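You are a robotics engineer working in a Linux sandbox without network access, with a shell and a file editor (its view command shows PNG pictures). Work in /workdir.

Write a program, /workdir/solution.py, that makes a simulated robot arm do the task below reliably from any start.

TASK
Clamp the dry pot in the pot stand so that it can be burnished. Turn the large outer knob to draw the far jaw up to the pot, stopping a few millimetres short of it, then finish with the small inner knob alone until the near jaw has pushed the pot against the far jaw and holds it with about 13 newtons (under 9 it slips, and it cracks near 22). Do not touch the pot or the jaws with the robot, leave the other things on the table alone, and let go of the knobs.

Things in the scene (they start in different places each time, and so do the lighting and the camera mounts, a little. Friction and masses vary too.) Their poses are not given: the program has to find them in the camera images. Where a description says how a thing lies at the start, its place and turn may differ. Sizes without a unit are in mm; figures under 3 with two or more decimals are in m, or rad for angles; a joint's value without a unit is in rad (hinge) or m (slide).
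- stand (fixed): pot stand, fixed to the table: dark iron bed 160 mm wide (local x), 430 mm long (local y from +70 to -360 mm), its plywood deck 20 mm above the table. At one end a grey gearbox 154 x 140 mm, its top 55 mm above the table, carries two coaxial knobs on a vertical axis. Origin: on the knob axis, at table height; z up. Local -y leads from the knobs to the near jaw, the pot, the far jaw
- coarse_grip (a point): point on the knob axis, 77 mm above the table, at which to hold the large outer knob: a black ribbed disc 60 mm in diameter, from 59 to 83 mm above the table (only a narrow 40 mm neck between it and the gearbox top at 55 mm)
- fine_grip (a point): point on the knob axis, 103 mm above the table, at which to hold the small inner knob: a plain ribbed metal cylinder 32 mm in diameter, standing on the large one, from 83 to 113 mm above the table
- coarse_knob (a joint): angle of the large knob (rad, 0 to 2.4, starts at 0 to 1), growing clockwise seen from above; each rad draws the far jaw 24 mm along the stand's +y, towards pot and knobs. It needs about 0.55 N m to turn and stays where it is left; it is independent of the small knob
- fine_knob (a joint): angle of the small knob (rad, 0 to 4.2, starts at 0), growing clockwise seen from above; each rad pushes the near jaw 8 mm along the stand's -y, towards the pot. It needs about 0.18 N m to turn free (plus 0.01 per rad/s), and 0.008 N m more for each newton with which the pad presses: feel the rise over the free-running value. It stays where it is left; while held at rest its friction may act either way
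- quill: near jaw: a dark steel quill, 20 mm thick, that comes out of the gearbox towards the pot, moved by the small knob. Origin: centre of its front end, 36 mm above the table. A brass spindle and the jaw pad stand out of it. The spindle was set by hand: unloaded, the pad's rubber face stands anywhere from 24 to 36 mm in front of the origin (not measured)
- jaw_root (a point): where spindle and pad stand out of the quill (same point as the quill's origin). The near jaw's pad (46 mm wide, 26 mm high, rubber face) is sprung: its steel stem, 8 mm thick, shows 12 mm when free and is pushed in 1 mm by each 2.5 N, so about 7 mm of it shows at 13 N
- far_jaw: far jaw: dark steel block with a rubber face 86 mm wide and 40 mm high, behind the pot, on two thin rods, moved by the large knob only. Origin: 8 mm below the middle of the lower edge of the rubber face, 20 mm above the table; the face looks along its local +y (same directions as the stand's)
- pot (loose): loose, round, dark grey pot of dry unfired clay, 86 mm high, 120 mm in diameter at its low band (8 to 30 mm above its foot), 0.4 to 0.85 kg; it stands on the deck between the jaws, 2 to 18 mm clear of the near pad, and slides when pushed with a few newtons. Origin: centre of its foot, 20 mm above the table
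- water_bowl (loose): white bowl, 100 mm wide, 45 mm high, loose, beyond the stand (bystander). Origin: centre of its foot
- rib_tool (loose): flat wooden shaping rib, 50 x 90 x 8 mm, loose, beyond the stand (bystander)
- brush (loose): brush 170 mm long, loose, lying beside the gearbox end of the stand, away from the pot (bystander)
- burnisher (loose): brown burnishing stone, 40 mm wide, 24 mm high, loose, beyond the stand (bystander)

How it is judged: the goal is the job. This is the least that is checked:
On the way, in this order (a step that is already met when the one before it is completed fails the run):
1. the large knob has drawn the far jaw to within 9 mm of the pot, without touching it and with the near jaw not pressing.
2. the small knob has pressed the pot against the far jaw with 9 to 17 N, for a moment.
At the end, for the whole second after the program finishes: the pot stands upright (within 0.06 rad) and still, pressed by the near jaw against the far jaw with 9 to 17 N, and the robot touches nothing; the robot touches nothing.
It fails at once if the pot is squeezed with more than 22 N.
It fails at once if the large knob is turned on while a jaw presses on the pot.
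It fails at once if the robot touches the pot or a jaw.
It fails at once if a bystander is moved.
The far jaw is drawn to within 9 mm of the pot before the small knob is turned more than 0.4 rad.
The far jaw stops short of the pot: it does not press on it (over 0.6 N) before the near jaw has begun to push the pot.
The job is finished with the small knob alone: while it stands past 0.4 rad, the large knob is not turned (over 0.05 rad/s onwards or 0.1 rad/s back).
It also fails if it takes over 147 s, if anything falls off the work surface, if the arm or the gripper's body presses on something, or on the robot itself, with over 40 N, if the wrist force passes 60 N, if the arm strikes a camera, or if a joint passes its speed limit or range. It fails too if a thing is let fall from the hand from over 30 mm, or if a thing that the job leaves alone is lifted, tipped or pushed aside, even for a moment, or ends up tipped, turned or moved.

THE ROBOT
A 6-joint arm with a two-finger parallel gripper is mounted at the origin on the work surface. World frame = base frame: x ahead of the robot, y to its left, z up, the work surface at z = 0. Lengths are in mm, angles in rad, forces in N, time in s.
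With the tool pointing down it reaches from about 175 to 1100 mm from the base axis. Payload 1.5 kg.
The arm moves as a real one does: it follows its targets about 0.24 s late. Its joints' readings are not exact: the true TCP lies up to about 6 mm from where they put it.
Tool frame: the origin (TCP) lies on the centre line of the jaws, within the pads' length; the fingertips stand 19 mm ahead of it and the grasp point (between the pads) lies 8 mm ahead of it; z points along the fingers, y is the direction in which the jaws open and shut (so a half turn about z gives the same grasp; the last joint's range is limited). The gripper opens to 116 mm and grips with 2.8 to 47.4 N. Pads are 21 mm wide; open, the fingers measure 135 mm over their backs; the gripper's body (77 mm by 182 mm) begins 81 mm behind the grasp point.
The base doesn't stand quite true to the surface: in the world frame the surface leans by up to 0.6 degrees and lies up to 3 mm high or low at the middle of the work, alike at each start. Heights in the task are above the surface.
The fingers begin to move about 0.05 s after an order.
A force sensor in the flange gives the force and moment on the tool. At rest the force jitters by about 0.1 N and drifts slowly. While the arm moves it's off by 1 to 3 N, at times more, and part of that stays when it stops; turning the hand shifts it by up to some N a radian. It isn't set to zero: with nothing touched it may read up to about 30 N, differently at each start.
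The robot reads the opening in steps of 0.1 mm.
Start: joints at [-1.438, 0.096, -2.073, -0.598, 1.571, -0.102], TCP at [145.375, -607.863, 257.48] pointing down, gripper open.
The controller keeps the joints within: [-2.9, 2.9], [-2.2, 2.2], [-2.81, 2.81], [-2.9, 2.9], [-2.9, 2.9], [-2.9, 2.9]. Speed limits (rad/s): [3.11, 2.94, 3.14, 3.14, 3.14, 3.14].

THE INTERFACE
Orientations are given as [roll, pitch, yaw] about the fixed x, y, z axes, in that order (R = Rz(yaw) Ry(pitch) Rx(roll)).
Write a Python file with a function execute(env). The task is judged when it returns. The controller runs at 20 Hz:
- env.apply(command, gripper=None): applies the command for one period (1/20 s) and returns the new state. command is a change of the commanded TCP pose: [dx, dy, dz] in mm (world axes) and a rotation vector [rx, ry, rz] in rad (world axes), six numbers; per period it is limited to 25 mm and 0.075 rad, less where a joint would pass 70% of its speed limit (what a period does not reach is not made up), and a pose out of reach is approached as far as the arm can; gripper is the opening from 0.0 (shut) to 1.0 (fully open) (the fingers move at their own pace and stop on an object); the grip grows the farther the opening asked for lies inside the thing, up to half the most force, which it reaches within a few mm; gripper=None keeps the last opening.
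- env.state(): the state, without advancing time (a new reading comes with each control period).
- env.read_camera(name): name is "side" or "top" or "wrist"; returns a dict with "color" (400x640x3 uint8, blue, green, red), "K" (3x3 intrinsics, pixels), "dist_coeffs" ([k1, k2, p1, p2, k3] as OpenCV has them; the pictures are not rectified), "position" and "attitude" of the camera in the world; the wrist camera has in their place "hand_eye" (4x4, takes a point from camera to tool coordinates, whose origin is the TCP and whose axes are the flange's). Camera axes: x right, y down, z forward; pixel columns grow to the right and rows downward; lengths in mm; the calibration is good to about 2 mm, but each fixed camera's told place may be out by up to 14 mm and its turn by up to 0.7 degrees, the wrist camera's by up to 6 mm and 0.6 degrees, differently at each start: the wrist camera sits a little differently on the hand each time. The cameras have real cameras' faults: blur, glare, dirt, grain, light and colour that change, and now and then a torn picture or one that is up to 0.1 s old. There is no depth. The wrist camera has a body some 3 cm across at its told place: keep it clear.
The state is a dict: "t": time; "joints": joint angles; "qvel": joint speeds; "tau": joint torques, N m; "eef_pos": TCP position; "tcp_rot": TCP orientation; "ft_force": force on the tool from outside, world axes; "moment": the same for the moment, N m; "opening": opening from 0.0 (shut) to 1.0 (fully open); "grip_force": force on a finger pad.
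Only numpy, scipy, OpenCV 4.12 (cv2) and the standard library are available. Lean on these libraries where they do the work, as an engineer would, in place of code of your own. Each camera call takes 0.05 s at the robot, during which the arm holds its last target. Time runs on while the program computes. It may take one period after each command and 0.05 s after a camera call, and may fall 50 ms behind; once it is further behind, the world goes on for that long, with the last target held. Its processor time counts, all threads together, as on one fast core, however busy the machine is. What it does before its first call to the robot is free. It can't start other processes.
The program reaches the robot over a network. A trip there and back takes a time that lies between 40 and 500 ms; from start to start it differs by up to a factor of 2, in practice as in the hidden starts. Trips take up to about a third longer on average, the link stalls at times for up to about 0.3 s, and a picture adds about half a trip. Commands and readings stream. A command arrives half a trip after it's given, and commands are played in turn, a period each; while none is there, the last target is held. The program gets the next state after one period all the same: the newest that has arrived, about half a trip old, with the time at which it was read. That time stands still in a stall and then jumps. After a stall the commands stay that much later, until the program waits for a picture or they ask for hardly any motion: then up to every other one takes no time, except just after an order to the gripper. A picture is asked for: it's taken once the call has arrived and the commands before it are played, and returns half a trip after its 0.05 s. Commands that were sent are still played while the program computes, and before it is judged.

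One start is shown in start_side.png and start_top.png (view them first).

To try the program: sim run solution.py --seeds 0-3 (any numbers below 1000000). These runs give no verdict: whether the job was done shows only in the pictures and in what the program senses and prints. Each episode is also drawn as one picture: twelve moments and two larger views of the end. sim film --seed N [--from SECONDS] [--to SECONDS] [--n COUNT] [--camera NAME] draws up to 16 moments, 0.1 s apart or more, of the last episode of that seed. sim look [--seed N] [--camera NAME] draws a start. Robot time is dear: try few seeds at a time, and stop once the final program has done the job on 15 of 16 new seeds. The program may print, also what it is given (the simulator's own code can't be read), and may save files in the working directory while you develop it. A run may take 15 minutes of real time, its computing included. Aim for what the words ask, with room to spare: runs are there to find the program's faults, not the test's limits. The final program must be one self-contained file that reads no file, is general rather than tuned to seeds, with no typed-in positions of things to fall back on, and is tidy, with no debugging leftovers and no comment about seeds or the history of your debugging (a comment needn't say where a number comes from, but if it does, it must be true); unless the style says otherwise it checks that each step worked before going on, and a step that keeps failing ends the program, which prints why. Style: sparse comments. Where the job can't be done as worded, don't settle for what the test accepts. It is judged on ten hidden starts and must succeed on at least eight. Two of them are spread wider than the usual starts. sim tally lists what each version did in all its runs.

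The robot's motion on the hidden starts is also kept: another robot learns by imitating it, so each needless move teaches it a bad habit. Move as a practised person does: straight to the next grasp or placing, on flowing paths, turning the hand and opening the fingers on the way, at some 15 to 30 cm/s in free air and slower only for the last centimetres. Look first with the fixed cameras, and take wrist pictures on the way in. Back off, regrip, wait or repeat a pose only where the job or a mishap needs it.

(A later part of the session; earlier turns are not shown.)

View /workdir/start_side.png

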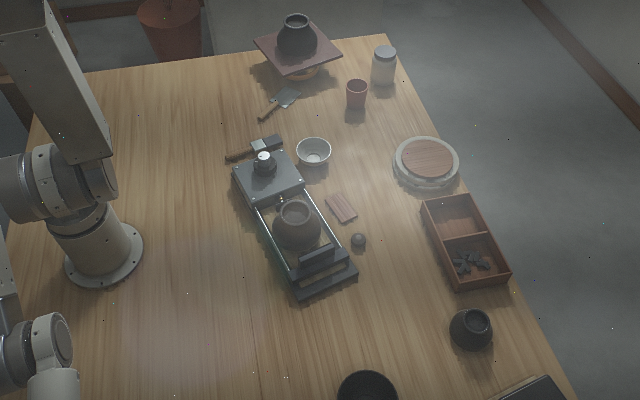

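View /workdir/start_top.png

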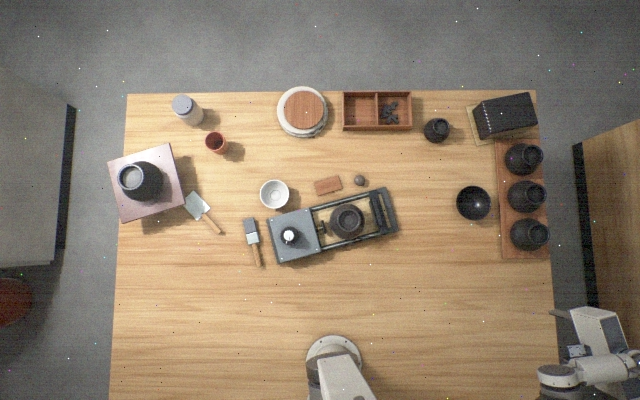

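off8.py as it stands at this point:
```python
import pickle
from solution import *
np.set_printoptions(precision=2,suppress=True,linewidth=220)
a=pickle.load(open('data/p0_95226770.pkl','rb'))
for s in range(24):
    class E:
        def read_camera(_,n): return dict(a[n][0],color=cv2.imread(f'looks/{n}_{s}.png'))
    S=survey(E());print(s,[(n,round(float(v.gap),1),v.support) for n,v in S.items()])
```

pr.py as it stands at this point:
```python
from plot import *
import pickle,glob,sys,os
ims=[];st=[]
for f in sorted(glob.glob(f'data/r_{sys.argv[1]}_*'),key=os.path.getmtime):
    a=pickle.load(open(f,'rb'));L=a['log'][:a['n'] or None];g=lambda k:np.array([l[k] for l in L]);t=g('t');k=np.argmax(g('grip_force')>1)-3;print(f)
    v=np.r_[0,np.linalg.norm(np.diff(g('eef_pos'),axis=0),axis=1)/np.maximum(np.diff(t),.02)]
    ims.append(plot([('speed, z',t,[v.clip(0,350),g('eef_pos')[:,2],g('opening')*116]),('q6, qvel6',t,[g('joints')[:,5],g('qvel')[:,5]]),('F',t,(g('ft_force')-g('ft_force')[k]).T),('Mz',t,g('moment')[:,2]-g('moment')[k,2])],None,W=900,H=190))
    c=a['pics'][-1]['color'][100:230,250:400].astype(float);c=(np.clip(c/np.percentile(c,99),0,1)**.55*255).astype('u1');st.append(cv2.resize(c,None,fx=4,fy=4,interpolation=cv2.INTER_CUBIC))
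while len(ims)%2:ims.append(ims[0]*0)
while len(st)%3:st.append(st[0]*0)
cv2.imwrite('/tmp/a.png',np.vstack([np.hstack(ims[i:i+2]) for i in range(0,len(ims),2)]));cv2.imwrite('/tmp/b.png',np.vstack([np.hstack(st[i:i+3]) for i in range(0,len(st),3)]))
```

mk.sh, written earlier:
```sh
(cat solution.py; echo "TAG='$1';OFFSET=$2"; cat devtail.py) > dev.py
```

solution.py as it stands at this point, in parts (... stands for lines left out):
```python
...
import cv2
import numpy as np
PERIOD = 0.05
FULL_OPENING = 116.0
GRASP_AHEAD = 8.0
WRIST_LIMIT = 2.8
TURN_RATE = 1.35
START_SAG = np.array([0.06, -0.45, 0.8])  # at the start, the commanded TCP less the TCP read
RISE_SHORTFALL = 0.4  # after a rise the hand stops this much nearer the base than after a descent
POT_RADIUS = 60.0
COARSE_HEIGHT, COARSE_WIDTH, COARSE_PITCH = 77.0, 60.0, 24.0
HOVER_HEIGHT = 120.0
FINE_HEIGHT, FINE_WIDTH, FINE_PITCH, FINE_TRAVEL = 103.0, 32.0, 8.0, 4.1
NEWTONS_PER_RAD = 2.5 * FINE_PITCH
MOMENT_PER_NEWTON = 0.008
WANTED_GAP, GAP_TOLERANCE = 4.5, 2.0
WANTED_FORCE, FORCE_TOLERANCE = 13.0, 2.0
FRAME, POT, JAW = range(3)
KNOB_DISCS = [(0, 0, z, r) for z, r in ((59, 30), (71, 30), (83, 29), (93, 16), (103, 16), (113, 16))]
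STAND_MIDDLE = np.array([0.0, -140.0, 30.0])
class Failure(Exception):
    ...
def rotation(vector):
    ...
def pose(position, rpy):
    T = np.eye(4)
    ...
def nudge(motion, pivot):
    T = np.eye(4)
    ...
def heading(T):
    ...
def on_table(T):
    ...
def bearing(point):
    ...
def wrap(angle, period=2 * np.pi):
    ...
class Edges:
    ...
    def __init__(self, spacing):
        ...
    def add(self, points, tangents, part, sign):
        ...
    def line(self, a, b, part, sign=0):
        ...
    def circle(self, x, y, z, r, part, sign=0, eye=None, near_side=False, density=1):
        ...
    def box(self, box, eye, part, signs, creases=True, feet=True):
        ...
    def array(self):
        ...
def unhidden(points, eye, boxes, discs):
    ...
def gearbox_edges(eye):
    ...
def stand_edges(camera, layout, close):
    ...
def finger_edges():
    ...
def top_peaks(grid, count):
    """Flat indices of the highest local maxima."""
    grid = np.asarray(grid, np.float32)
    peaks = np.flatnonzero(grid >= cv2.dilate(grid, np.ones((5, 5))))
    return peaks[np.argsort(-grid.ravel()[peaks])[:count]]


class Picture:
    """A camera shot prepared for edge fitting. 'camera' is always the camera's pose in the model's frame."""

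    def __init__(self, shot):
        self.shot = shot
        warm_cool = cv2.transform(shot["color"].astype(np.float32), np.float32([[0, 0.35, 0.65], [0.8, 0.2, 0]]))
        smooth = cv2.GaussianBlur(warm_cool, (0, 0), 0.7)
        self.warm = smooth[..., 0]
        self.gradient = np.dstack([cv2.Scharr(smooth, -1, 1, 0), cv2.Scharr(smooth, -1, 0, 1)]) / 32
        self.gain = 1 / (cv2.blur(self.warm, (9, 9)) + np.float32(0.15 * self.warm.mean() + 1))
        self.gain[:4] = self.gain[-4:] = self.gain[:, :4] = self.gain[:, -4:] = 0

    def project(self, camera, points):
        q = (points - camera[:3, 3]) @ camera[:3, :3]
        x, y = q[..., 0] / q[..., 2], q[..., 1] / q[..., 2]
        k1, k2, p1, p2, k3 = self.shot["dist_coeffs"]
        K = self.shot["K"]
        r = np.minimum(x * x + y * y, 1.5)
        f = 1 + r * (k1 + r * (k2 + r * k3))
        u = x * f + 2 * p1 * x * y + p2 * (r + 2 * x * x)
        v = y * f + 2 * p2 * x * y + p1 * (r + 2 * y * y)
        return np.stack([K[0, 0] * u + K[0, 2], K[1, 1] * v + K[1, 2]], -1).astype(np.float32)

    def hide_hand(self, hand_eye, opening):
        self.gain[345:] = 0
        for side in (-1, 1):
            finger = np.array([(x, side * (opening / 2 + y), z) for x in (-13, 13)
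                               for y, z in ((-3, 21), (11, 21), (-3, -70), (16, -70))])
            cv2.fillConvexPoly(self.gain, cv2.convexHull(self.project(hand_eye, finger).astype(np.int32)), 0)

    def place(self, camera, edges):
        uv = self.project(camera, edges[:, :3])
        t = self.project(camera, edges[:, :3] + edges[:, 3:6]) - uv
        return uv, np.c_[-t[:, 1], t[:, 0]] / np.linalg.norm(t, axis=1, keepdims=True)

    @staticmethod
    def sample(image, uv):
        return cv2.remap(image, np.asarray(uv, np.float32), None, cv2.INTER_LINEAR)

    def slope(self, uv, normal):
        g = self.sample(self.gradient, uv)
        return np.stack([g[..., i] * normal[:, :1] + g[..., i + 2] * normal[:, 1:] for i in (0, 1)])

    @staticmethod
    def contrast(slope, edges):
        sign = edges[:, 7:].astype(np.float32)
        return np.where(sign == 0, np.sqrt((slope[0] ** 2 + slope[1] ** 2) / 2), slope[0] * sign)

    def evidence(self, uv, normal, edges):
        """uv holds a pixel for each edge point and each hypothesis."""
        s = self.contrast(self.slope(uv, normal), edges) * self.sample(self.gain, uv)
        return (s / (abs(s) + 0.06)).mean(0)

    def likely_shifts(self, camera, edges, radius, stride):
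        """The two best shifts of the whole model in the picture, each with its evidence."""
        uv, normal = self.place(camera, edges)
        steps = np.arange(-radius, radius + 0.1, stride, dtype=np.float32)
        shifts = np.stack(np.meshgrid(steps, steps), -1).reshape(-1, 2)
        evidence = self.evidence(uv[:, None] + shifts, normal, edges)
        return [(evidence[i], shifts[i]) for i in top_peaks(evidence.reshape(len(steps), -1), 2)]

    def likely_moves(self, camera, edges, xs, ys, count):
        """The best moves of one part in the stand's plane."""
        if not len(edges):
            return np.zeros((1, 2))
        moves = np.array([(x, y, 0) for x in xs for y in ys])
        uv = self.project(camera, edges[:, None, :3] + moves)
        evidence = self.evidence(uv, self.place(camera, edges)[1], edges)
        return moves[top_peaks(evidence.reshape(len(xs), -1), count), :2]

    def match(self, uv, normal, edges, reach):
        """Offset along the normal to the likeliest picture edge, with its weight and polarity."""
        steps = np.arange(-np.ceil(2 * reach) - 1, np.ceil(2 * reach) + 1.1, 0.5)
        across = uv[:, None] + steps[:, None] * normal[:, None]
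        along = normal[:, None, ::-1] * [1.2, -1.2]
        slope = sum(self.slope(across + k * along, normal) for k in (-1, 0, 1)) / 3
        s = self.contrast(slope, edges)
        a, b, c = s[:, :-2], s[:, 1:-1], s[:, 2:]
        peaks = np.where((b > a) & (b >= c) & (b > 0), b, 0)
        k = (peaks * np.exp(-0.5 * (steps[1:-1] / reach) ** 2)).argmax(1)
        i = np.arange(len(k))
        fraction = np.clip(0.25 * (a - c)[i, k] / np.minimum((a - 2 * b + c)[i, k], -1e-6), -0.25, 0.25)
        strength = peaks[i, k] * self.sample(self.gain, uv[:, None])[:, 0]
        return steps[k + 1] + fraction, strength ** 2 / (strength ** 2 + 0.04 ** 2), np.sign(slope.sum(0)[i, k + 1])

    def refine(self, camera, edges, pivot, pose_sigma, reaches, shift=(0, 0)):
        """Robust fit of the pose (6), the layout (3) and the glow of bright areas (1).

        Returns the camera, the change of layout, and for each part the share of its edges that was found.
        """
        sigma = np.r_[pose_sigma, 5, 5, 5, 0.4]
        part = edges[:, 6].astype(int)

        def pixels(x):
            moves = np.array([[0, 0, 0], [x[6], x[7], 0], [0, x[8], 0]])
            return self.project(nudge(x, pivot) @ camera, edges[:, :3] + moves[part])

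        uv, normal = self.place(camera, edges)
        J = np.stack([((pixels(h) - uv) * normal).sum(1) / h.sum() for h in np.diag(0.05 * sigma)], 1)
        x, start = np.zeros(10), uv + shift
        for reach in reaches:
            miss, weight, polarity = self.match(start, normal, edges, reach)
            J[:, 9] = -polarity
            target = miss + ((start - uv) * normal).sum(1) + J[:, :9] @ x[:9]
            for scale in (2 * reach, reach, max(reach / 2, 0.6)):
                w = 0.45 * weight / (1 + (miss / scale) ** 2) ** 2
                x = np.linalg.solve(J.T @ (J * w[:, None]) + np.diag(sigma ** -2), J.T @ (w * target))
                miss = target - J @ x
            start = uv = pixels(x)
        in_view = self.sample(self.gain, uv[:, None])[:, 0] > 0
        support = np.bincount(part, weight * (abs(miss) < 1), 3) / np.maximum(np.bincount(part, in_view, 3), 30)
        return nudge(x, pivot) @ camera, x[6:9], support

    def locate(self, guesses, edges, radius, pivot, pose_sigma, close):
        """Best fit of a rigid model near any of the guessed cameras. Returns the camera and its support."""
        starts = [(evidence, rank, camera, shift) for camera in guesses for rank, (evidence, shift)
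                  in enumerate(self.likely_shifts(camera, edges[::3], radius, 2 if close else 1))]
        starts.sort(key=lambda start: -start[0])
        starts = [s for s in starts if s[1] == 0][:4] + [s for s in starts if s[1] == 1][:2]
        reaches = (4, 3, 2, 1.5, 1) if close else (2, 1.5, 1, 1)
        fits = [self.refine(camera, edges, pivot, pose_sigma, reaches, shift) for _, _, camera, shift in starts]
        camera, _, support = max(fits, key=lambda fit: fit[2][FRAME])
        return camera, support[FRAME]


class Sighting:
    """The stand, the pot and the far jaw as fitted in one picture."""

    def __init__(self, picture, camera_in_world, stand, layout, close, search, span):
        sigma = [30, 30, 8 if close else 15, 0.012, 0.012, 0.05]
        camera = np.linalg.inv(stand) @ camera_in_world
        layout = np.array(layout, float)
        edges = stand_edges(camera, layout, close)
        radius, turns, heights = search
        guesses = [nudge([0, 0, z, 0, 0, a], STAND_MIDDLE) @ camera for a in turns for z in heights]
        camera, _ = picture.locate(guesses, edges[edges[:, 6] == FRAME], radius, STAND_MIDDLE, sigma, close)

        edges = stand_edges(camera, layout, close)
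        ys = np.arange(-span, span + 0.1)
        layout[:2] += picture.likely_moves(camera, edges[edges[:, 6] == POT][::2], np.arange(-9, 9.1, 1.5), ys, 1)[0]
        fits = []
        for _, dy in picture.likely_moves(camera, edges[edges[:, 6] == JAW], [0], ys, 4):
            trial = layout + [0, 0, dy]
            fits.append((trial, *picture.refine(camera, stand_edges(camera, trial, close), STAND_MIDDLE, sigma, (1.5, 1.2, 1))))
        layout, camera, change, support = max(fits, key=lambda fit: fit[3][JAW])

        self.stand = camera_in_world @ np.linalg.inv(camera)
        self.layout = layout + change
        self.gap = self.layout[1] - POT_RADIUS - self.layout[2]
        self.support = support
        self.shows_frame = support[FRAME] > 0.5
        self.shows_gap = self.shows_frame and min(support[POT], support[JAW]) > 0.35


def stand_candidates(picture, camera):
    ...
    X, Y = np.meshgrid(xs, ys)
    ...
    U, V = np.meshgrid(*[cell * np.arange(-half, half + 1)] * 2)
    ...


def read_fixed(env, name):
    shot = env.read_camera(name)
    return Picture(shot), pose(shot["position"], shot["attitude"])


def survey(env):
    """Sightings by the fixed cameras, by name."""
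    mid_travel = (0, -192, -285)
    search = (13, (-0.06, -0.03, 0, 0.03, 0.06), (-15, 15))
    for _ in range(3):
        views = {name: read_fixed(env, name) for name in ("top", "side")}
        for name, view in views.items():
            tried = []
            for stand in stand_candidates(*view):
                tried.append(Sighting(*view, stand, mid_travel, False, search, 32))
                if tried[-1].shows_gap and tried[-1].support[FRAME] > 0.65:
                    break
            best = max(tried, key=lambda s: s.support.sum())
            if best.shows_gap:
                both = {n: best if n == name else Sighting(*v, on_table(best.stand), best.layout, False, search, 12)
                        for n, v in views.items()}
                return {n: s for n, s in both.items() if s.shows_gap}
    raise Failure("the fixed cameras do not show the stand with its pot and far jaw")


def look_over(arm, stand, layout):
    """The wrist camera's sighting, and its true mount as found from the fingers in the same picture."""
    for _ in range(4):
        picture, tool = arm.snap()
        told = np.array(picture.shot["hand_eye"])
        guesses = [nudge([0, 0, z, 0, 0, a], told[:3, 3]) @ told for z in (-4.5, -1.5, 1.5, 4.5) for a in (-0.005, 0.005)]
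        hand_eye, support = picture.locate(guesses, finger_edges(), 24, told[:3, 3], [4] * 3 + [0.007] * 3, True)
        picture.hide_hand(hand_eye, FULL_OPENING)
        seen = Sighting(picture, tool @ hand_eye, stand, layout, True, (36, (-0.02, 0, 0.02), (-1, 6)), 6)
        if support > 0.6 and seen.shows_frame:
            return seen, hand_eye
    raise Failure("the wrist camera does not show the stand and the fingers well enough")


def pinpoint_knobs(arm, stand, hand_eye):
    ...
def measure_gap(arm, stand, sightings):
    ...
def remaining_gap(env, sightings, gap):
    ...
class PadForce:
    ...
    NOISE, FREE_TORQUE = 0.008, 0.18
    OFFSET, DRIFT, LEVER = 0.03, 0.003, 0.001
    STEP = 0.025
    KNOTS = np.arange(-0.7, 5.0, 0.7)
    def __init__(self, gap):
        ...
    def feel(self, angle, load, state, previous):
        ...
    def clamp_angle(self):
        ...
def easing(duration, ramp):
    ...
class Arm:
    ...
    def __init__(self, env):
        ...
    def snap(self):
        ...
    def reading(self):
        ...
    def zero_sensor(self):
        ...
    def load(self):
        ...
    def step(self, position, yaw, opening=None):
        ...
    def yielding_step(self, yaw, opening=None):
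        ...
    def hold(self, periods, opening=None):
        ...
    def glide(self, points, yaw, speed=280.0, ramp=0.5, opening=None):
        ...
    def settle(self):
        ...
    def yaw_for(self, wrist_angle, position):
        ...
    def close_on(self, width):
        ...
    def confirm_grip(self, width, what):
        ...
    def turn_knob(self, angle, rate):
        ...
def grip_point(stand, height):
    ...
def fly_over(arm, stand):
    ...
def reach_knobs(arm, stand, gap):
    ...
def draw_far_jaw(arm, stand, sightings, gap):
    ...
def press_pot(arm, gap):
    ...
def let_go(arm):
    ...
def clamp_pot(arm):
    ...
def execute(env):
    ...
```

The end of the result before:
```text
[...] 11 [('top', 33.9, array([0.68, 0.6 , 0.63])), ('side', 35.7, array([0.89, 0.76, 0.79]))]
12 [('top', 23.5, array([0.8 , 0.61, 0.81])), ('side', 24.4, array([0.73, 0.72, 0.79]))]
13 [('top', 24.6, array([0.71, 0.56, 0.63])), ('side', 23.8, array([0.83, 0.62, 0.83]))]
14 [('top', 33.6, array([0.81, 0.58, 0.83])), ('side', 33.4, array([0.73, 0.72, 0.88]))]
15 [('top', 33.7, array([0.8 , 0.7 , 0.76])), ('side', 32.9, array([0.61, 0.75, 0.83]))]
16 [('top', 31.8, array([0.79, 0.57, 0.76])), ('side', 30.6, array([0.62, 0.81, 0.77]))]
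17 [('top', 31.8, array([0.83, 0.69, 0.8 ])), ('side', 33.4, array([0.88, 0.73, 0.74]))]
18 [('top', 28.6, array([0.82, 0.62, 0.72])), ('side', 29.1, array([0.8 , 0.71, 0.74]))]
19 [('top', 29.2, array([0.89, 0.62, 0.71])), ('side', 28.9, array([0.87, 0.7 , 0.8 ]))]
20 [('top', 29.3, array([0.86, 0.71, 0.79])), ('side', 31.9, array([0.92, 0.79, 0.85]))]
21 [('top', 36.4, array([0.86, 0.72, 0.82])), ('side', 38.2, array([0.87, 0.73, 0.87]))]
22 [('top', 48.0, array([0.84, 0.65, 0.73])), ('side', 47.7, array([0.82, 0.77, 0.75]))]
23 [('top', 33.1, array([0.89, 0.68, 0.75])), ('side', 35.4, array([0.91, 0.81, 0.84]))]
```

```bash
cd /workdir; python3 - <<'E'
s=open('solution.py').read()
def B(a,z,b):
    global s
    i=s.index(a);j=s.index(z,i);s=s[:i]+b+s[j:]
B("def survey","def look_over",'''def survey(env):
    """Sightings by the fixed cameras, by name. The first camera to find the stand guides the other."""
    mid_travel = (0, -192, -285)
    turns, heights = (-0.06, -0.03, 0, 0.03, 0.06), (-15, 15)
    for _ in range(3):
        views = {name: read_fixed(env, name) for name in ("top", "side")}
        for name, other in (("top", "side"), ("side", "top")):
            tried = []
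            for stand in stand_candidates(*views[name]):
                tried.append(Sighting(*views[name], stand, mid_travel, False, (10, turns, heights), 32))
                if tried[-1].shows_gap and tried[-1].support[FRAME] > 0.65:
                    break
            first = max(tried, key=lambda s: s.support.sum())
            if first.shows_gap:
                second = Sighting(*views[other], on_table(first.stand), first.layout, False, (22, turns[1:4], heights), 12)
                return {name: first, other: second} if second.shows_gap else {name: first}
    raise Failure("the fixed cameras do not show the stand with its pot and far jaw")


''')
open('solution.py','w').write(s)
E
python3 off8.py | awk '{print $1,$3,$8}' | tr '\n' ';'; echo
sh mk.sh e '(0,0)' 0; cat >> dev.py <<'E'
_tk=Arm.turn_knob;_n=[]
def _t(s,a,r): _n.append(1);_tk(s,a*(.75 if len(_n)==1 else 1),r)
Arm.turn_knob=_t
E
sim run dev.py --seeds 5 | grep -v drawn; sh mk.sh e '(-1,-1.5)' 0;  sim run dev.py --seeds 8 | grep -v drawn; python3 pr.py e; OMP_NUM_THREADS=1 python3 off4.py r_e; sed -n '/^def survey/,$p' solution.py
```

View /tmp/a.png

View /tmp/b.png

```text
0 31.4, 32.8,;1 33.8, ('side',;2 25.3, 26.4,;3 39.2, 39.4,;4 29.8, 30.8,;5 25.2, 25.8,;6 43.6, ('side',;7 33.5, 33.9,;8 34.6, 37.8,;9 24.3, 25.1,;10 35.8, ])),;11 33.9, ('side',;12 23.5, ('side',;13 24.6, 23.8,;14 33.6, 33.4,;15 33.7, 0.76])),;16 31.8, 30.6,;17 31.8, ('side',;18 28.6, 29.1,;19 29.2, 28.9,;20 29.3, 31.9,;21 36.4, 38.2,;22 48.0, 47.7,;23 33.1, 35.4,;
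seed 5: ran (34.37 s, 0.51 s of it while the program computed)
  peaks (forces smoothed over 0.04 s; joint_speed as a share of its limit): {'wrist_N': 23.48, 'joint_speed': 0.49}
  printed:
       locate 0.83  sight False [467.7  111.13  97.23] 0.036 [  -4.19 -193.7  -279.19] [0.82 0.56 0.76]
       locate 0.78  sight False [463.7  114.89 107.15] 0.051 [  -3.45 -193.54 -279.37] [0.79 0.67 0.76]
       locate 0.92   locate 0.77  sight True [472.98 112.99 105.95] 0.046 [  -3.18 -195.51 -280.37] [0.79 0.51 0.38]
    gap between far jaw and pot, by camera: [25.5 25.8 24.9] mm
       locate 0.74  pin [469.65 112.3  103.82] [-3.94  0.58] qvel [ 0.59  1.91 -2.52 -0.77  1.01  1.31] 0.67
       locate 0.75  sight False [463.48 113.93 108.52] 0.049 [  -3.09 -193.8  -263.58] [0.75 0.7  0.74]
       locate 0.67  sight False [468.07 111.28  96.4 ] 0.036 [  -4.59 -194.35 -263.48] [0.66 0.54 0.73]
    gap after the large knob: 9.7 mm
       locate 0.75  sight False [463.49 113.93 108.46] 0.049 [  -3.06 -193.76 -258.47] [0.75 0.7  0.71]
    gap after the large knob: 4.5 mm
    small knob turned 3.02 rad, pad force 12.9 +- 0.5 N
    done at 29.925
    data/r_e_37251.pkl
1 run
seed 8: ran (27.42 s, 0.57 s of it while the program computed)
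  peaks (forces smoothed over 0.04 s; joint_speed as a share of its limit): {'wrist_N': 27.17, 'joint_speed': 0.49}
  printed:
       locate 0.87  sight False [520.6  166.3  108.25] 0.216 [   3.   -193.58 -288.66] [0.87 0.66 0.69]
       locate 0.84  sight False [517.32 162.03  95.84] 0.217 [   2.86 -193.87 -291.63] [0.83 0.79 0.76]
       locate 0.93   locate 0.79  sight True [523.69 177.98 105.46] 0.226 [   2.33 -194.52 -292.11] [0.8  0.54 0.62]
    gap between far jaw and pot, by camera: [35.1 37.8 37.6] mm
       locate 0.69  pin [520.82 175.89 104.66] [-2.07  3.67] qvel [-9.87  1.53  1.43  1.95 -1.54  1.37] 1.02
       locate 0.83  sight False [517.8  163.61  93.89] 0.218 [   2.74 -193.43 -259.16] [0.83 0.66 0.63]
    gap after the large knob: 4.8 mm
    small knob turned 2.66 rad, pad force 12.8 +- 0.4 N
    done at 23.3417
    data/r_e_39443.pkl
1 run
data/r_e_37251.pkl
data/r_e_39443.pkl
data/r_e_37251.pkl est 12.6 +- 0.4 pot moved 3.4 final gap 1.6 [0.77 0.57 0.31]
data/r_e_39443.pkl est 12.6 +- 0.5 pot moved 4.1 final gap 0.9 [0.82 0.55 0.59]
def survey(env):
    """Sightings by the fixed cameras, by name. The first camera to find the stand guides the other."""
    mid_travel = (0, -192, -285)
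    turns, heights = (-0.06, -0.03, 0, 0.03, 0.06), (-15, 15)
    for _ in range(3):
        views = {name: read_fixed(env, name) for name in ("top", "side")}
        for name, other in (("top", "side"), ("side", "top")):
            tried = []
            for stand in stand_candidates(*views[name]):
                tried.append(Sighting(*views[name], stand, mid_travel, False, (10, turns, heights), 32))
                if tried[-1].shows_gap and tried[-1].support[FRAME] > 0.65:
                    break
            first = max(tried, key=lambda s: s.support.sum())
            if first.shows_gap:
                second = Sighting(*views[other], on_table(first.stand), first.layout, False, (22, turns[1:4], heights), 12)
                return {name: first, other: second} if second.shows_gap else {name: first}
    raise Failure("the fixed cameras do not show the stand with its pot and far jaw")


def look_over(arm, stand, layout):
    """The wrist camera's sighting, and its true mount as found from the fingers in the same picture."""
    for _ in range(4):
        picture, tool = arm.snap()
        told = np.array(picture.shot["hand_eye"])
        guesses = [nudge([0, 0, z, 0, 0, a], told[:3, 3]) @ told for z in (-4.5, -1.5, 1.5, 4.5) for a in (-0.005, 0.005)]
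        hand_eye, support = picture.locate(guesses, finger_edges(), 24, told[:3, 3], [4] * 3 + [0.007] * 3, True)
        picture.hide_hand(hand_eye, FULL_OPENING)
        seen = Sighting(picture, tool @ hand_eye, stand, layout, True, (36, (-0.02, 0, 0.02), (-1, 6)), 6)
        if support > 0.6 and seen.shows_frame:
            return seen, hand_eye
    raise Failure("the wrist camera does not show the stand and the fingers well enough")


def pinpoint_knobs(arm, stand, hand_eye):
    """The stand's pose from just above the knobs, where the errors of the arm's readings cancel."""
    pivot = np.array([0.0, 0.0, COARSE_HEIGHT])
    for _ in range(4):
        arm.settle()
        picture, tool = arm.snap()
        picture.hide_hand(hand_eye, arm.state["opening"] * FULL_OPENING)
        guess = np.linalg.inv(stand) @ tool @ hand_eye
        guesses = [nudge([0, 0, z, 0, 0, 0], pivot) @ guess for z in (-3, -1, 1, 3)]
        camera, support = picture.locate(guesses, gearbox_edges(guess[:3, 3]), 16, pivot, [4] * 3 + [0.005] * 3, True)
        if support > 0.45:
            return tool @ hand_eye @ np.linalg.inv(camera)
    raise Failure("the wrist camera does not show the knobs well enough")


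def measure_gap(arm, stand, sightings):
    """Adds the wrist camera's view to the fixed ones. Returns the gap, the stand's pose and the hand-eye pose."""
    layout = np.mean([s.layout for s in sightings.values()], axis=0)
    for _ in range(3):
        near, hand_eye = look_over(arm, stand, layout)
        gaps = np.array([s.gap for s in (*sightings.values(), near) if s.shows_gap])
        print("gap between far jaw and pot, by camera:", gaps.round(1), "mm")
        if np.sum(abs(gaps - np.median(gaps)) < GAP_TOLERANCE) >= 2:
            return np.median(gaps), near.stand, hand_eye
    raise Failure("no two cameras agree on the gap")


def remaining_gap(env, sightings, gap):
    """The gap that is left, once two of the hand's turn and the fixed cameras agree on the far jaw's travel."""
    votes = {"hand": WANTED_GAP}
    for name in [n for n in ("side", "top") if n in sightings] * 2:
        before = sightings[name]
        layout = before.layout + [0, 0, gap - WANTED_GAP]
        now = Sighting(*read_fixed(env, name), before.stand, layout, False, (2, (0,), (0,)), gap)
        if now.support[FRAME] < 0.4 or now.support[JAW] < 0.4:
            continue
        votes[name] = gap - (now.layout[2] - before.layout[2])
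        for other, vote in votes.items():
            if other != name and abs(vote - votes[name]) < GAP_TOLERANCE:
                return (vote + votes[name]) / 2
    raise Failure("the fixed cameras do not confirm where the far jaw stands")


# ---------------------------------------------------------------- feel

class PadForce:
    """Infers the pad's force from the torque against the small knob's angle.

    The force is nil, rises until the pot slides, stays level across the gap, then rises again. Each such
    course is scored against the flange's moment and the last joint's torque, allowing in each for an offset,
    a slow drift with angle, and a short lever for the side force.
    """
    NOISE, FREE_TORQUE = 0.008, 0.18
    OFFSET, DRIFT, LEVER = 0.03, 0.003, 0.001
    STEP = 0.025
    KNOTS = np.arange(-0.7, 5.0, 0.7)

    def __init__(self, gap):
        grid = np.meshgrid(self.STEP * np.arange(4, 116, 2), self.STEP * np.arange(1, 60), [1.3, 1.9, 2.5, 3.2, 4, 5])
        self.touch, slide, self.friction = (g.ravel() for g in grid)
        self.clamp = self.touch + slide
        self.misfit = ((slide * FINE_PITCH - gap) / 1.6) ** 2 + ((self.friction - 2.4) / 1.2) ** 2
        terms = len(self.KNOTS) + 3
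        self.normal = [np.eye(terms) for _ in range(2)]
        self.projection = [np.zeros((terms, len(slide))) for _ in range(2)]

    def feel(self, angle, load, state, previous):
        speed = state["qvel"][5]
        if angle < 0.02 or speed < 0.06:
            return
        acceleration = (speed - previous["qvel"][5]) / (state["t"] - previous["t"])
        wrist_losses = 0.487 + 0.177 * speed + 0.013 * acceleration
        in_hand = load[:3] @ rotation([0, 0, state["tcp_rot"][2]])
        pushing = np.clip(NEWTONS_PER_RAD * (angle - self.touch), 0, self.friction)
        force = np.maximum(pushing, NEWTONS_PER_RAD * (angle - self.clamp))
        expected = self.FREE_TORQUE + 0.01 * speed + MOMENT_PER_NEWTON * force
        drift = self.DRIFT * np.exp(-0.5 * ((angle - self.KNOTS) / 0.7) ** 2)
        for i, (torque, side) in enumerate([(load[3], load[:2]), (state["tau"][5] - wrist_losses, in_hand[:2])]):
            residual = (torque - expected) / self.NOISE
            basis = np.r_[self.OFFSET, drift, self.LEVER * side] / self.NOISE
            self.misfit += residual ** 2
            self.normal[i] += np.outer(basis, basis)
            self.projection[i] += np.outer(basis, residual)

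    def clamp_angle(self):
        """The angle from which the clamping force counts: its low bound, median and high bound."""
        misfit = self.misfit - sum((p * (np.linalg.inv(n) @ p)).sum(0) for n, p in zip(self.normal, self.projection))
        weight = np.exp(-0.5 * (misfit - misfit.min()))
        share = np.bincount(np.rint(self.clamp / self.STEP).astype(int), weight / weight.sum())
        return np.interp([0.2, 0.5, 0.8], np.cumsum(share), self.STEP * (np.arange(len(share)) + 0.5))


# ---------------------------------------------------------------- motion

def easing(duration, ramp):
    """Share of the way done after each period, with a smooth start and stop."""
    t = (np.arange(np.ceil((duration + ramp) / PERIOD)) + 0.5) * PERIOD
    pace = np.sin(np.pi / 2 * np.minimum(np.minimum(t, t[::-1]) / ramp, 1)) ** 2
    return np.cumsum(pace) / pace.sum()


class Arm:
    """Keeps the commanded position and yaw of the downward-pointing hand."""

    def __init__(self, env):
        self.env, self.state = env, env.state()
        self.position, self.yaw = self.state["eef_pos"] + START_SAG, float(self.state["tcp_rot"][2])
        self.free_readings, self.sensor_zero = [], None

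    def snap(self):
        picture = Picture(self.env.read_camera("wrist"))
        self.state = self.env.state()
        return picture, pose(self.state["eef_pos"], self.state["tcp_rot"])

    def reading(self):
        yaw = self.state["tcp_rot"][2]
        return np.array([1, np.sin(yaw), np.cos(yaw), *self.state["ft_force"], self.state["moment"][2]])

    def zero_sensor(self):
        """The sensor's zero goes round with the hand's yaw; it is fitted to the readings so far, all in free air."""
        readings = np.array(self.free_readings)
        self.sensor_zero = np.linalg.lstsq(readings[:, :3], readings[:, 3:], rcond=None)[0]

    def load(self):
        """Force on the hand (3) and moment about the vertical."""
        reading = self.reading()
        return reading[3:] - reading[:3] @ self.sensor_zero

    def step(self, position, yaw, opening=None):
        command = np.r_[position - self.position, 0, 0, yaw - self.yaw]
        self.state = self.env.apply(command, None if opening is None else opening / FULL_OPENING)
        self.position, self.yaw = np.array(position, float), yaw
        if self.sensor_zero is None:
            self.free_readings.append(self.reading())

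    def yielding_step(self, yaw, opening=None):
        """A step while holding a knob: gives way to the force that comes of being off its axis."""
        force = self.load()[:3]
        size = np.linalg.norm(force)
        if size > 52:
            raise Failure("the hand presses too hard on the knob")
        self.step(self.position + 0.002 * force * max(size - 8, 0) / max(size, 8), yaw, opening)

    def hold(self, periods, opening=None):
        for i in range(periods):
            self.step(self.position, self.yaw, opening if i == 0 else None)

    def glide(self, points, yaw, speed=280.0, ramp=0.5, opening=None):
        """Follows the Bezier curve with these control points, turning on the way."""
        u = np.linspace(0, 1, 100)[:, None]
        curve = [self.position] + [np.array(p, float) for p in points]
        while len(curve) > 1:
            curve = [(1 - u) * a + u * b for a, b in zip(curve, curve[1:])]
        path = np.c_[curve[0], self.yaw + u * (yaw - self.yaw)]
        delta = np.diff(path, axis=0)
        cost = np.maximum(np.linalg.norm(delta[:, :3], axis=1) / speed, abs(delta[:, 3]) / TURN_RATE)
        clock = np.r_[0, np.cumsum(cost + 1e-9)]
        for i, share in enumerate(easing(clock[-1], ramp)):
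            target = np.array([np.interp(share * clock[-1], clock, column) for column in path.T])
            self.step(target[:3], target[3], opening if i == 0 else None)

    def settle(self):
        """The readings are a trip old, so an arm that reads nearly there is at rest by the time of a picture."""
        for _ in range(round(2.5 / PERIOD)):
            if np.linalg.norm(self.state["eef_pos"] - self.position) < 2.5:
                return
            self.hold(1)

    def yaw_for(self, wrist_angle, position):
        """The yaw at which the last joint stands at this angle with the hand at this position."""
        state = self.state
        yaw = self.yaw + wrap(state["tcp_rot"][2] - self.yaw)
        return yaw + state["joints"][5] - wrist_angle + bearing(position) - bearing(state["eef_pos"])

    def close_on(self, width):
        """Closes fast, then softly, to a moderate grip whose pads slip before the wrist is overloaded."""
        self.hold(8, width + 5)
        for opening in np.linspace(width + 4, width - 0.8, 7):
            self.yielding_step(self.yaw, opening)

    def confirm_grip(self, width, what):
        for firmer in (None, width - 4):
            for _ in range(round(1.5 / PERIOD)):
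                if self.state["grip_force"] > 15 and abs(self.state["opening"] * FULL_OPENING - width) < 3:
                    return
                self.yielding_step(self.yaw, firmer)
        raise Failure(f"the fingers did not close on the {what}")

    def turn_knob(self, angle, rate):
        start = self.yaw
        for share in (*easing(abs(angle) / rate, 0.45), *[1] * 5):
            self.yielding_step(start - share * angle)


# ---------------------------------------------------------------- the job

def grip_point(stand, height):
    return (stand @ [0, 0, height + GRASP_AHEAD, 1])[:3]


def fly_over(arm, stand):
    """Goes to where the wrist camera sees both the knobs and the far jaw, on the way to the knobs."""
    middle = (stand @ [0, STAND_MIDDLE[1], 195, 1])[:3]
    yaw = bearing(middle) + wrap(heading(stand) - bearing(middle), np.pi)
    arm.glide([middle - 20 * np.array([np.cos(yaw), np.sin(yaw), 0])], yaw, ramp=0.7)
    arm.hold(4)


def reach_knobs(arm, stand, gap):
    """Brings the fingertips level with the small knob's top."""
    above = grip_point(stand, HOVER_HEIGHT)
    # The arm is stiffest along its reach. A turn centred on that line loads it least if the grip is off-centre.
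    centre = arm.yaw + wrap(bearing(above) - arm.yaw)
    yaw = centre + (gap - WANTED_GAP) / COARSE_PITCH / 2
    # Ending straight down lets no joint reverse late, which would leave the arm creeping.
    drop = np.array([0, 0, arm.position[2] - above[2]])
    arm.glide([above + share * drop for share in (1, 1, 1, 0.6, 0)], yaw, speed=220, opening=COARSE_WIDTH + 24)
    arm.hold(6)
    arm.zero_sensor()


def draw_far_jaw(arm, stand, sightings, gap):
    """Turns the large knob, and ends holding the small one with the gap confirmed. Returns the gap."""
    coarse, fine = grip_point(stand, COARSE_HEIGHT), grip_point(stand, FINE_HEIGHT)
    fine[:2] *= 1 + RISE_SHORTFALL / np.linalg.norm(fine[:2])
    fine_yaw = arm.yaw_for(WRIST_LIMIT - FINE_TRAVEL, fine)
    left = gap
    for _ in range(3):
        arm.glide([[*coarse[:2], coarse[2] + 15], coarse], arm.yaw, speed=100, ramp=0.4)
        arm.close_on(COARSE_WIDTH)
        arm.confirm_grip(COARSE_WIDTH, "large knob")
        arm.turn_knob((left - WANTED_GAP) / COARSE_PITCH, 0.9)
        arm.hold(3, COARSE_WIDTH + 16)
        arm.glide([fine, fine], max(fine_yaw, arm.yaw), speed=100, ramp=0.35)
        arm.close_on(FINE_WIDTH)
        left = remaining_gap(arm.env, sightings, gap)
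        arm.state = arm.env.state()
        print(f"gap after the large knob: {left:.1f} mm")
        if abs(left - WANTED_GAP) < GAP_TOLERANCE:
            arm.confirm_grip(FINE_WIDTH, "small knob")
            return left
        arm.hold(12, COARSE_WIDTH + 24)
    raise Failure("the far jaw does not stop at the wanted gap")


def press_pot(arm, gap):
    """Turns the small knob until the pad presses with the wanted force. Returns the force."""
    pad = PadForce(gap)
    squeeze = WANTED_FORCE / NEWTONS_PER_RAD
    start_yaw, start_angle, previous = arm.yaw, arm.state["joints"][5], arm.state
    angle = ordered = rate = 0.0
    earliest, clamp, latest = pad.clamp_angle()
    for _ in range(round(25 / PERIOD)):
        # The readings lag the orders, so the order never runs a whole squeeze ahead of the angle felt.
        goal = min(earliest + squeeze + 0.02, angle + 0.62, FINE_TRAVEL)
        rate += 0.45 * (np.clip(2.8 * (goal - ordered), 0, 0.6) - rate)
        ordered += rate * PERIOD
        arm.yielding_step(start_yaw - ordered)
        if arm.state["t"] > previous["t"]:
            angle = arm.state["joints"][5] - start_angle
            pad.feel(angle, arm.load(), arm.state, previous)
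            earliest, clamp, latest = pad.clamp_angle()
            previous = arm.state
        if goal - ordered < 0.02 and ordered - angle < 0.06:
            break
    force, doubt = NEWTONS_PER_RAD * (ordered - clamp), NEWTONS_PER_RAD * (latest - earliest) / 2
    if doubt > FORCE_TOLERANCE or force < WANTED_FORCE - FORCE_TOLERANCE:
        raise Failure("the small knob's torque does not show the pot being clamped")
    if force > WANTED_FORCE + FORCE_TOLERANCE:
        arm.turn_knob(clamp + squeeze - ordered, 0.4)
        force = WANTED_FORCE
    print(f"small knob turned {start_yaw - arm.yaw:.2f} rad, pad force {force:.1f} +- {doubt:.1f} N")


def let_go(arm):
    arm.hold(4, min(arm.state["opening"] * FULL_OPENING + 36, FULL_OPENING))
    arm.glide([[*arm.position[:2], max(arm.position[2], 175)]], arm.yaw, speed=180, ramp=0.4)
    for _ in range(round(3 / PERIOD)):
        if arm.state["grip_force"] < 1 and abs(arm.state["eef_pos"][2] - arm.position[2]) < 15:
            return
        arm.hold(1)
    print("stopped: the hand did not come clear of the knobs")


def clamp_pot(arm):
    sightings = survey(arm.env)
    rough = on_table(np.mean([s.stand for s in sightings.values()], axis=0))
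    fly_over(arm, rough)
    gap, stand, hand_eye = measure_gap(arm, rough, sightings)
    reach_knobs(arm, stand, gap)
    stand = pinpoint_knobs(arm, stand, hand_eye)
    press_pot(arm, draw_far_jaw(arm, stand, sightings, gap))


def execute(env):
    cv2.setNumThreads(1)
    arm = Arm(env)
    try:
        clamp_pot(arm)
    except Failure as failure:
        print("stopped:", failure)
    let_go(arm)
```

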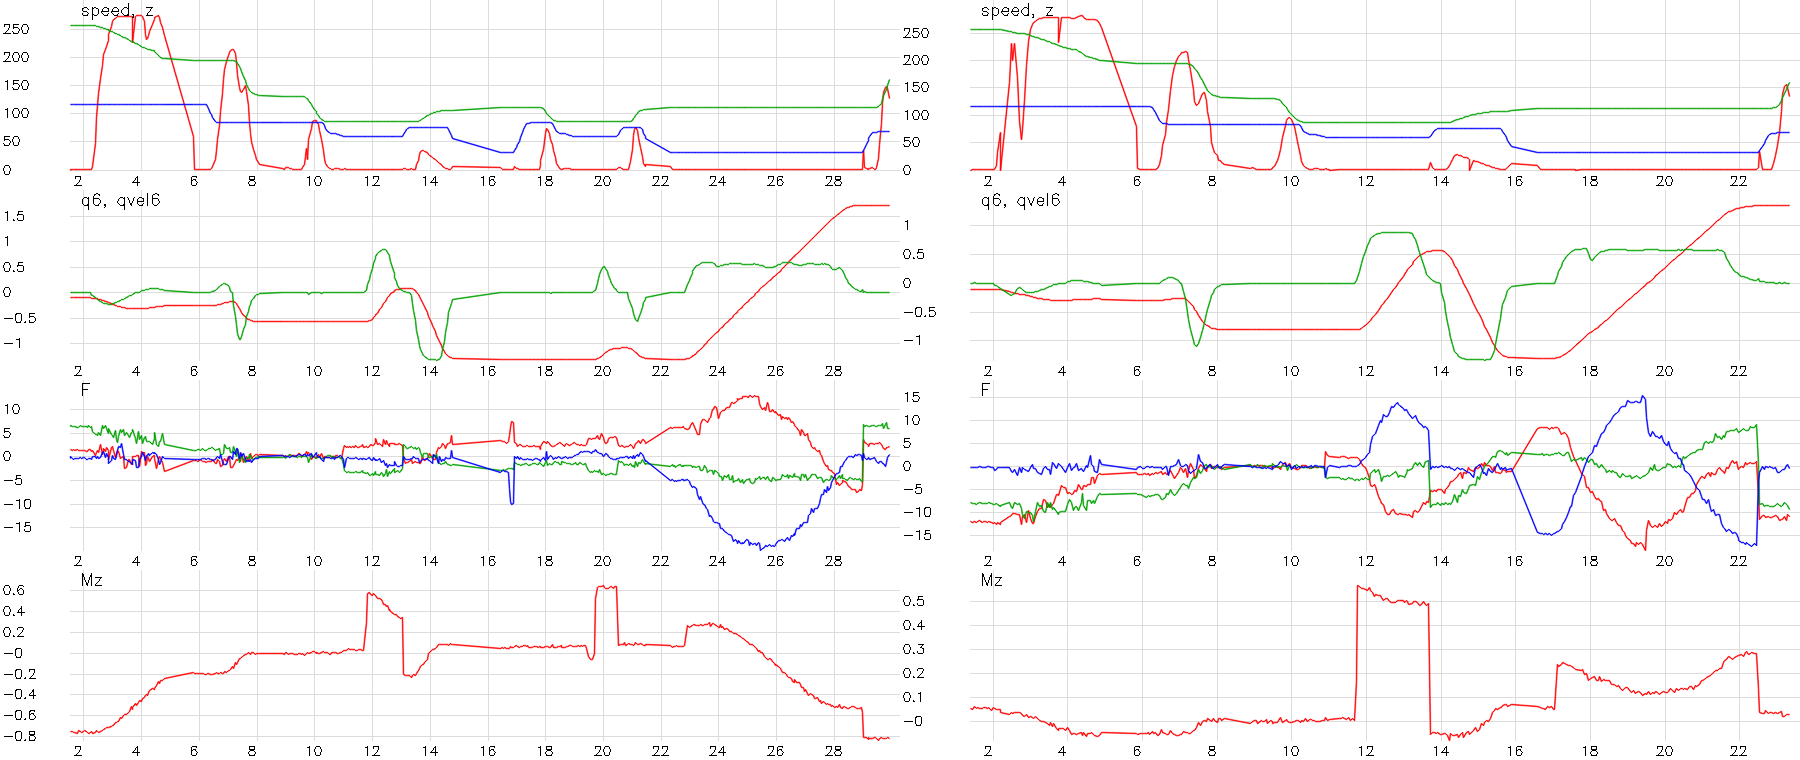

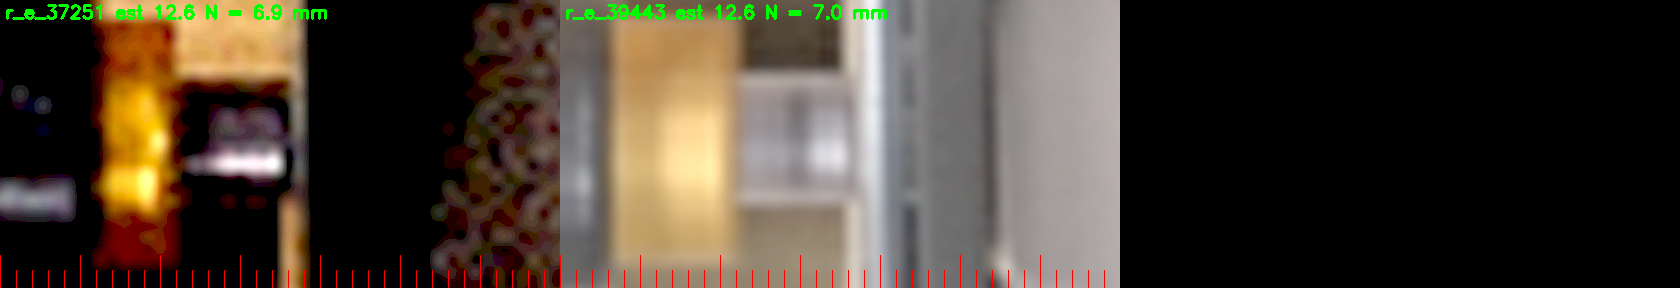

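```bash
cd /workdir; python3 - <<'E'
s=open('solution.py').read()
def R(a,b):
    global s
    assert s.count(a)==1,a
    s=s.replace(a,b)
R("wanted force. Returns the force.","wanted force.")
R("""            fits.append((trial, *picture.refine(camera, stand_edges(camera, trial, close), STAND_MIDDLE, sigma, (1.5, 1.2, 1))))
""","""            edges = stand_edges(camera, trial, close)
            fits.append((trial, *picture.refine(camera, edges, STAND_MIDDLE, sigma, (1.5, 1.2, 1))))
""")
R('''    """The stand, the pot and the far jaw as fitted in one picture."""
''','''    """The stand, the pot and the far jaw as fitted in one picture.

    search is the pixel radius, turns and heights tried for the stand; span is how far the pot and jaw are sought.
    """
''')
R("    mid_travel = (0, -192, -285)\n","    mid_travel = (0, -192, -285)  # in the stand's frame; the middle of the search for pot and jaw\n")
R('"""The gap that is left, once two of the hand\'s turn and the fixed cameras agree on the far jaw\'s travel."""','"""The gap that is left. Two witnesses must agree: the angle the hand turned, the side camera, the top camera."""')
open('solution.py','w').write(s)
E
awk 'length>125' solution.py; sim run solution.py --seeds 100-107
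```

```text
seed 100: ran (25.65 s, 0.45 s of it while the program computed)
  peaks (forces smoothed over 0.04 s; joint_speed as a share of its limit): {'wrist_N': 22.63, 'joint_speed': 0.42}
  printed:
    gap between far jaw and pot, by camera: [38.1 37.8 37.2] mm
    gap after the large knob: 4.5 mm
    small knob turned 2.62 rad, pad force 13.0 +- 0.5 N
seed 101: ran (25.46 s, 0.45 s of it while the program computed)
  peaks (forces smoothed over 0.04 s; joint_speed as a share of its limit): {'wrist_N': 8.51, 'joint_speed': 0.42}
  printed:
    gap between far jaw and pot, by camera: [46.2 48.3 46.7] mm
    gap after the large knob: 4.7 mm
    small knob turned 2.60 rad, pad force 12.8 +- 0.4 N
seed 102: ran (26.6 s, 0.42 s of it while the program computed)
  peaks (forces smoothed over 0.04 s; joint_speed as a share of its limit): {'wrist_N': 16.6, 'joint_speed': 0.42}
  printed:
    gap between far jaw and pot, by camera: [31.  31.7 31.4] mm
    gap after the large knob: 4.9 mm
    small knob turned 3.09 rad, pad force 12.8 +- 0.4 N
seed 103: ran (24.06 s, 0.34 s of it while the program computed)
  peaks (forces smoothed over 0.04 s; joint_speed as a share of its limit): {'wrist_N': 23.07, 'joint_speed': 0.42}
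  printed:
    gap between far jaw and pot, by camera: [24.1 25.8 24.5] mm
    gap after the large knob: 4.6 mm
    small knob turned 2.99 rad, pad force 12.9 +- 0.4 N
seed 104: ran (24.31 s, 0.51 s of it while the program computed)
  peaks (forces smoothed over 0.04 s; joint_speed as a share of its limit): {'wrist_N': 14.58, 'joint_speed': 0.42}
  printed:
    gap between far jaw and pot, by camera: [30.  31.1 30.4] mm
    gap after the large knob: 4.7 mm
    small knob turned 3.00 rad, pad force 12.9 +- 0.4 N
seed 105: ran (23.23 s, 0.42 s of it while the program computed)
  peaks (forces smoothed over 0.04 s; joint_speed as a share of its limit): {'wrist_N': 19.27, 'joint_speed': 0.43}
  printed:
    gap between far jaw and pot, by camera: [25.3 25.4 26. ] mm
    gap after the large knob: 4.8 mm
    small knob turned 2.91 rad, pad force 13.0 +- 0.4 N
seed 106: ran (25.9 s, 0.42 s of it while the program computed)
  peaks (forces smoothed over 0.04 s; joint_speed as a share of its limit): {'wrist_N': 12.63, 'joint_speed': 0.42}
  printed:
    gap between far jaw and pot, by camera: [35.4 35.9 34.9] mm
    gap after the large knob: 4.9 mm
    small knob turned 3.15 rad, pad force 12.9 +- 0.4 N
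seed 107: ran (24.07 s, 0.47 s of it while the program computed)
  peaks (forces smoothed over 0.04 s; joint_speed as a share of its limit): {'wrist_N': 12.06, 'joint_speed': 0.43}
  printed:
    gap between far jaw and pot, by camera: [32.5 33.6 32.6] mm
    gap after the large knob: 4.5 mm
    small knob turned 3.19 rad, pad force 12.9 +- 0.4 N
seed 100 drawn, picture: /workdir/pics/film_36_100.png
seed 101 drawn, picture: /workdir/pics/film_36_101.png
seed 102 drawn, picture: /workdir/pics/film_36_102.png
seed 103 drawn, picture: /workdir/pics/film_36_103.png
seed 104 drawn, picture: /workdir/pics/film_36_104.png
seed 105 drawn, picture: /workdir/pics/film_36_105.png
seed 106 drawn, picture: /workdir/pics/film_36_106.png
seed 107 drawn, picture: /workdir/pics/film_36_107.png
8 run
```

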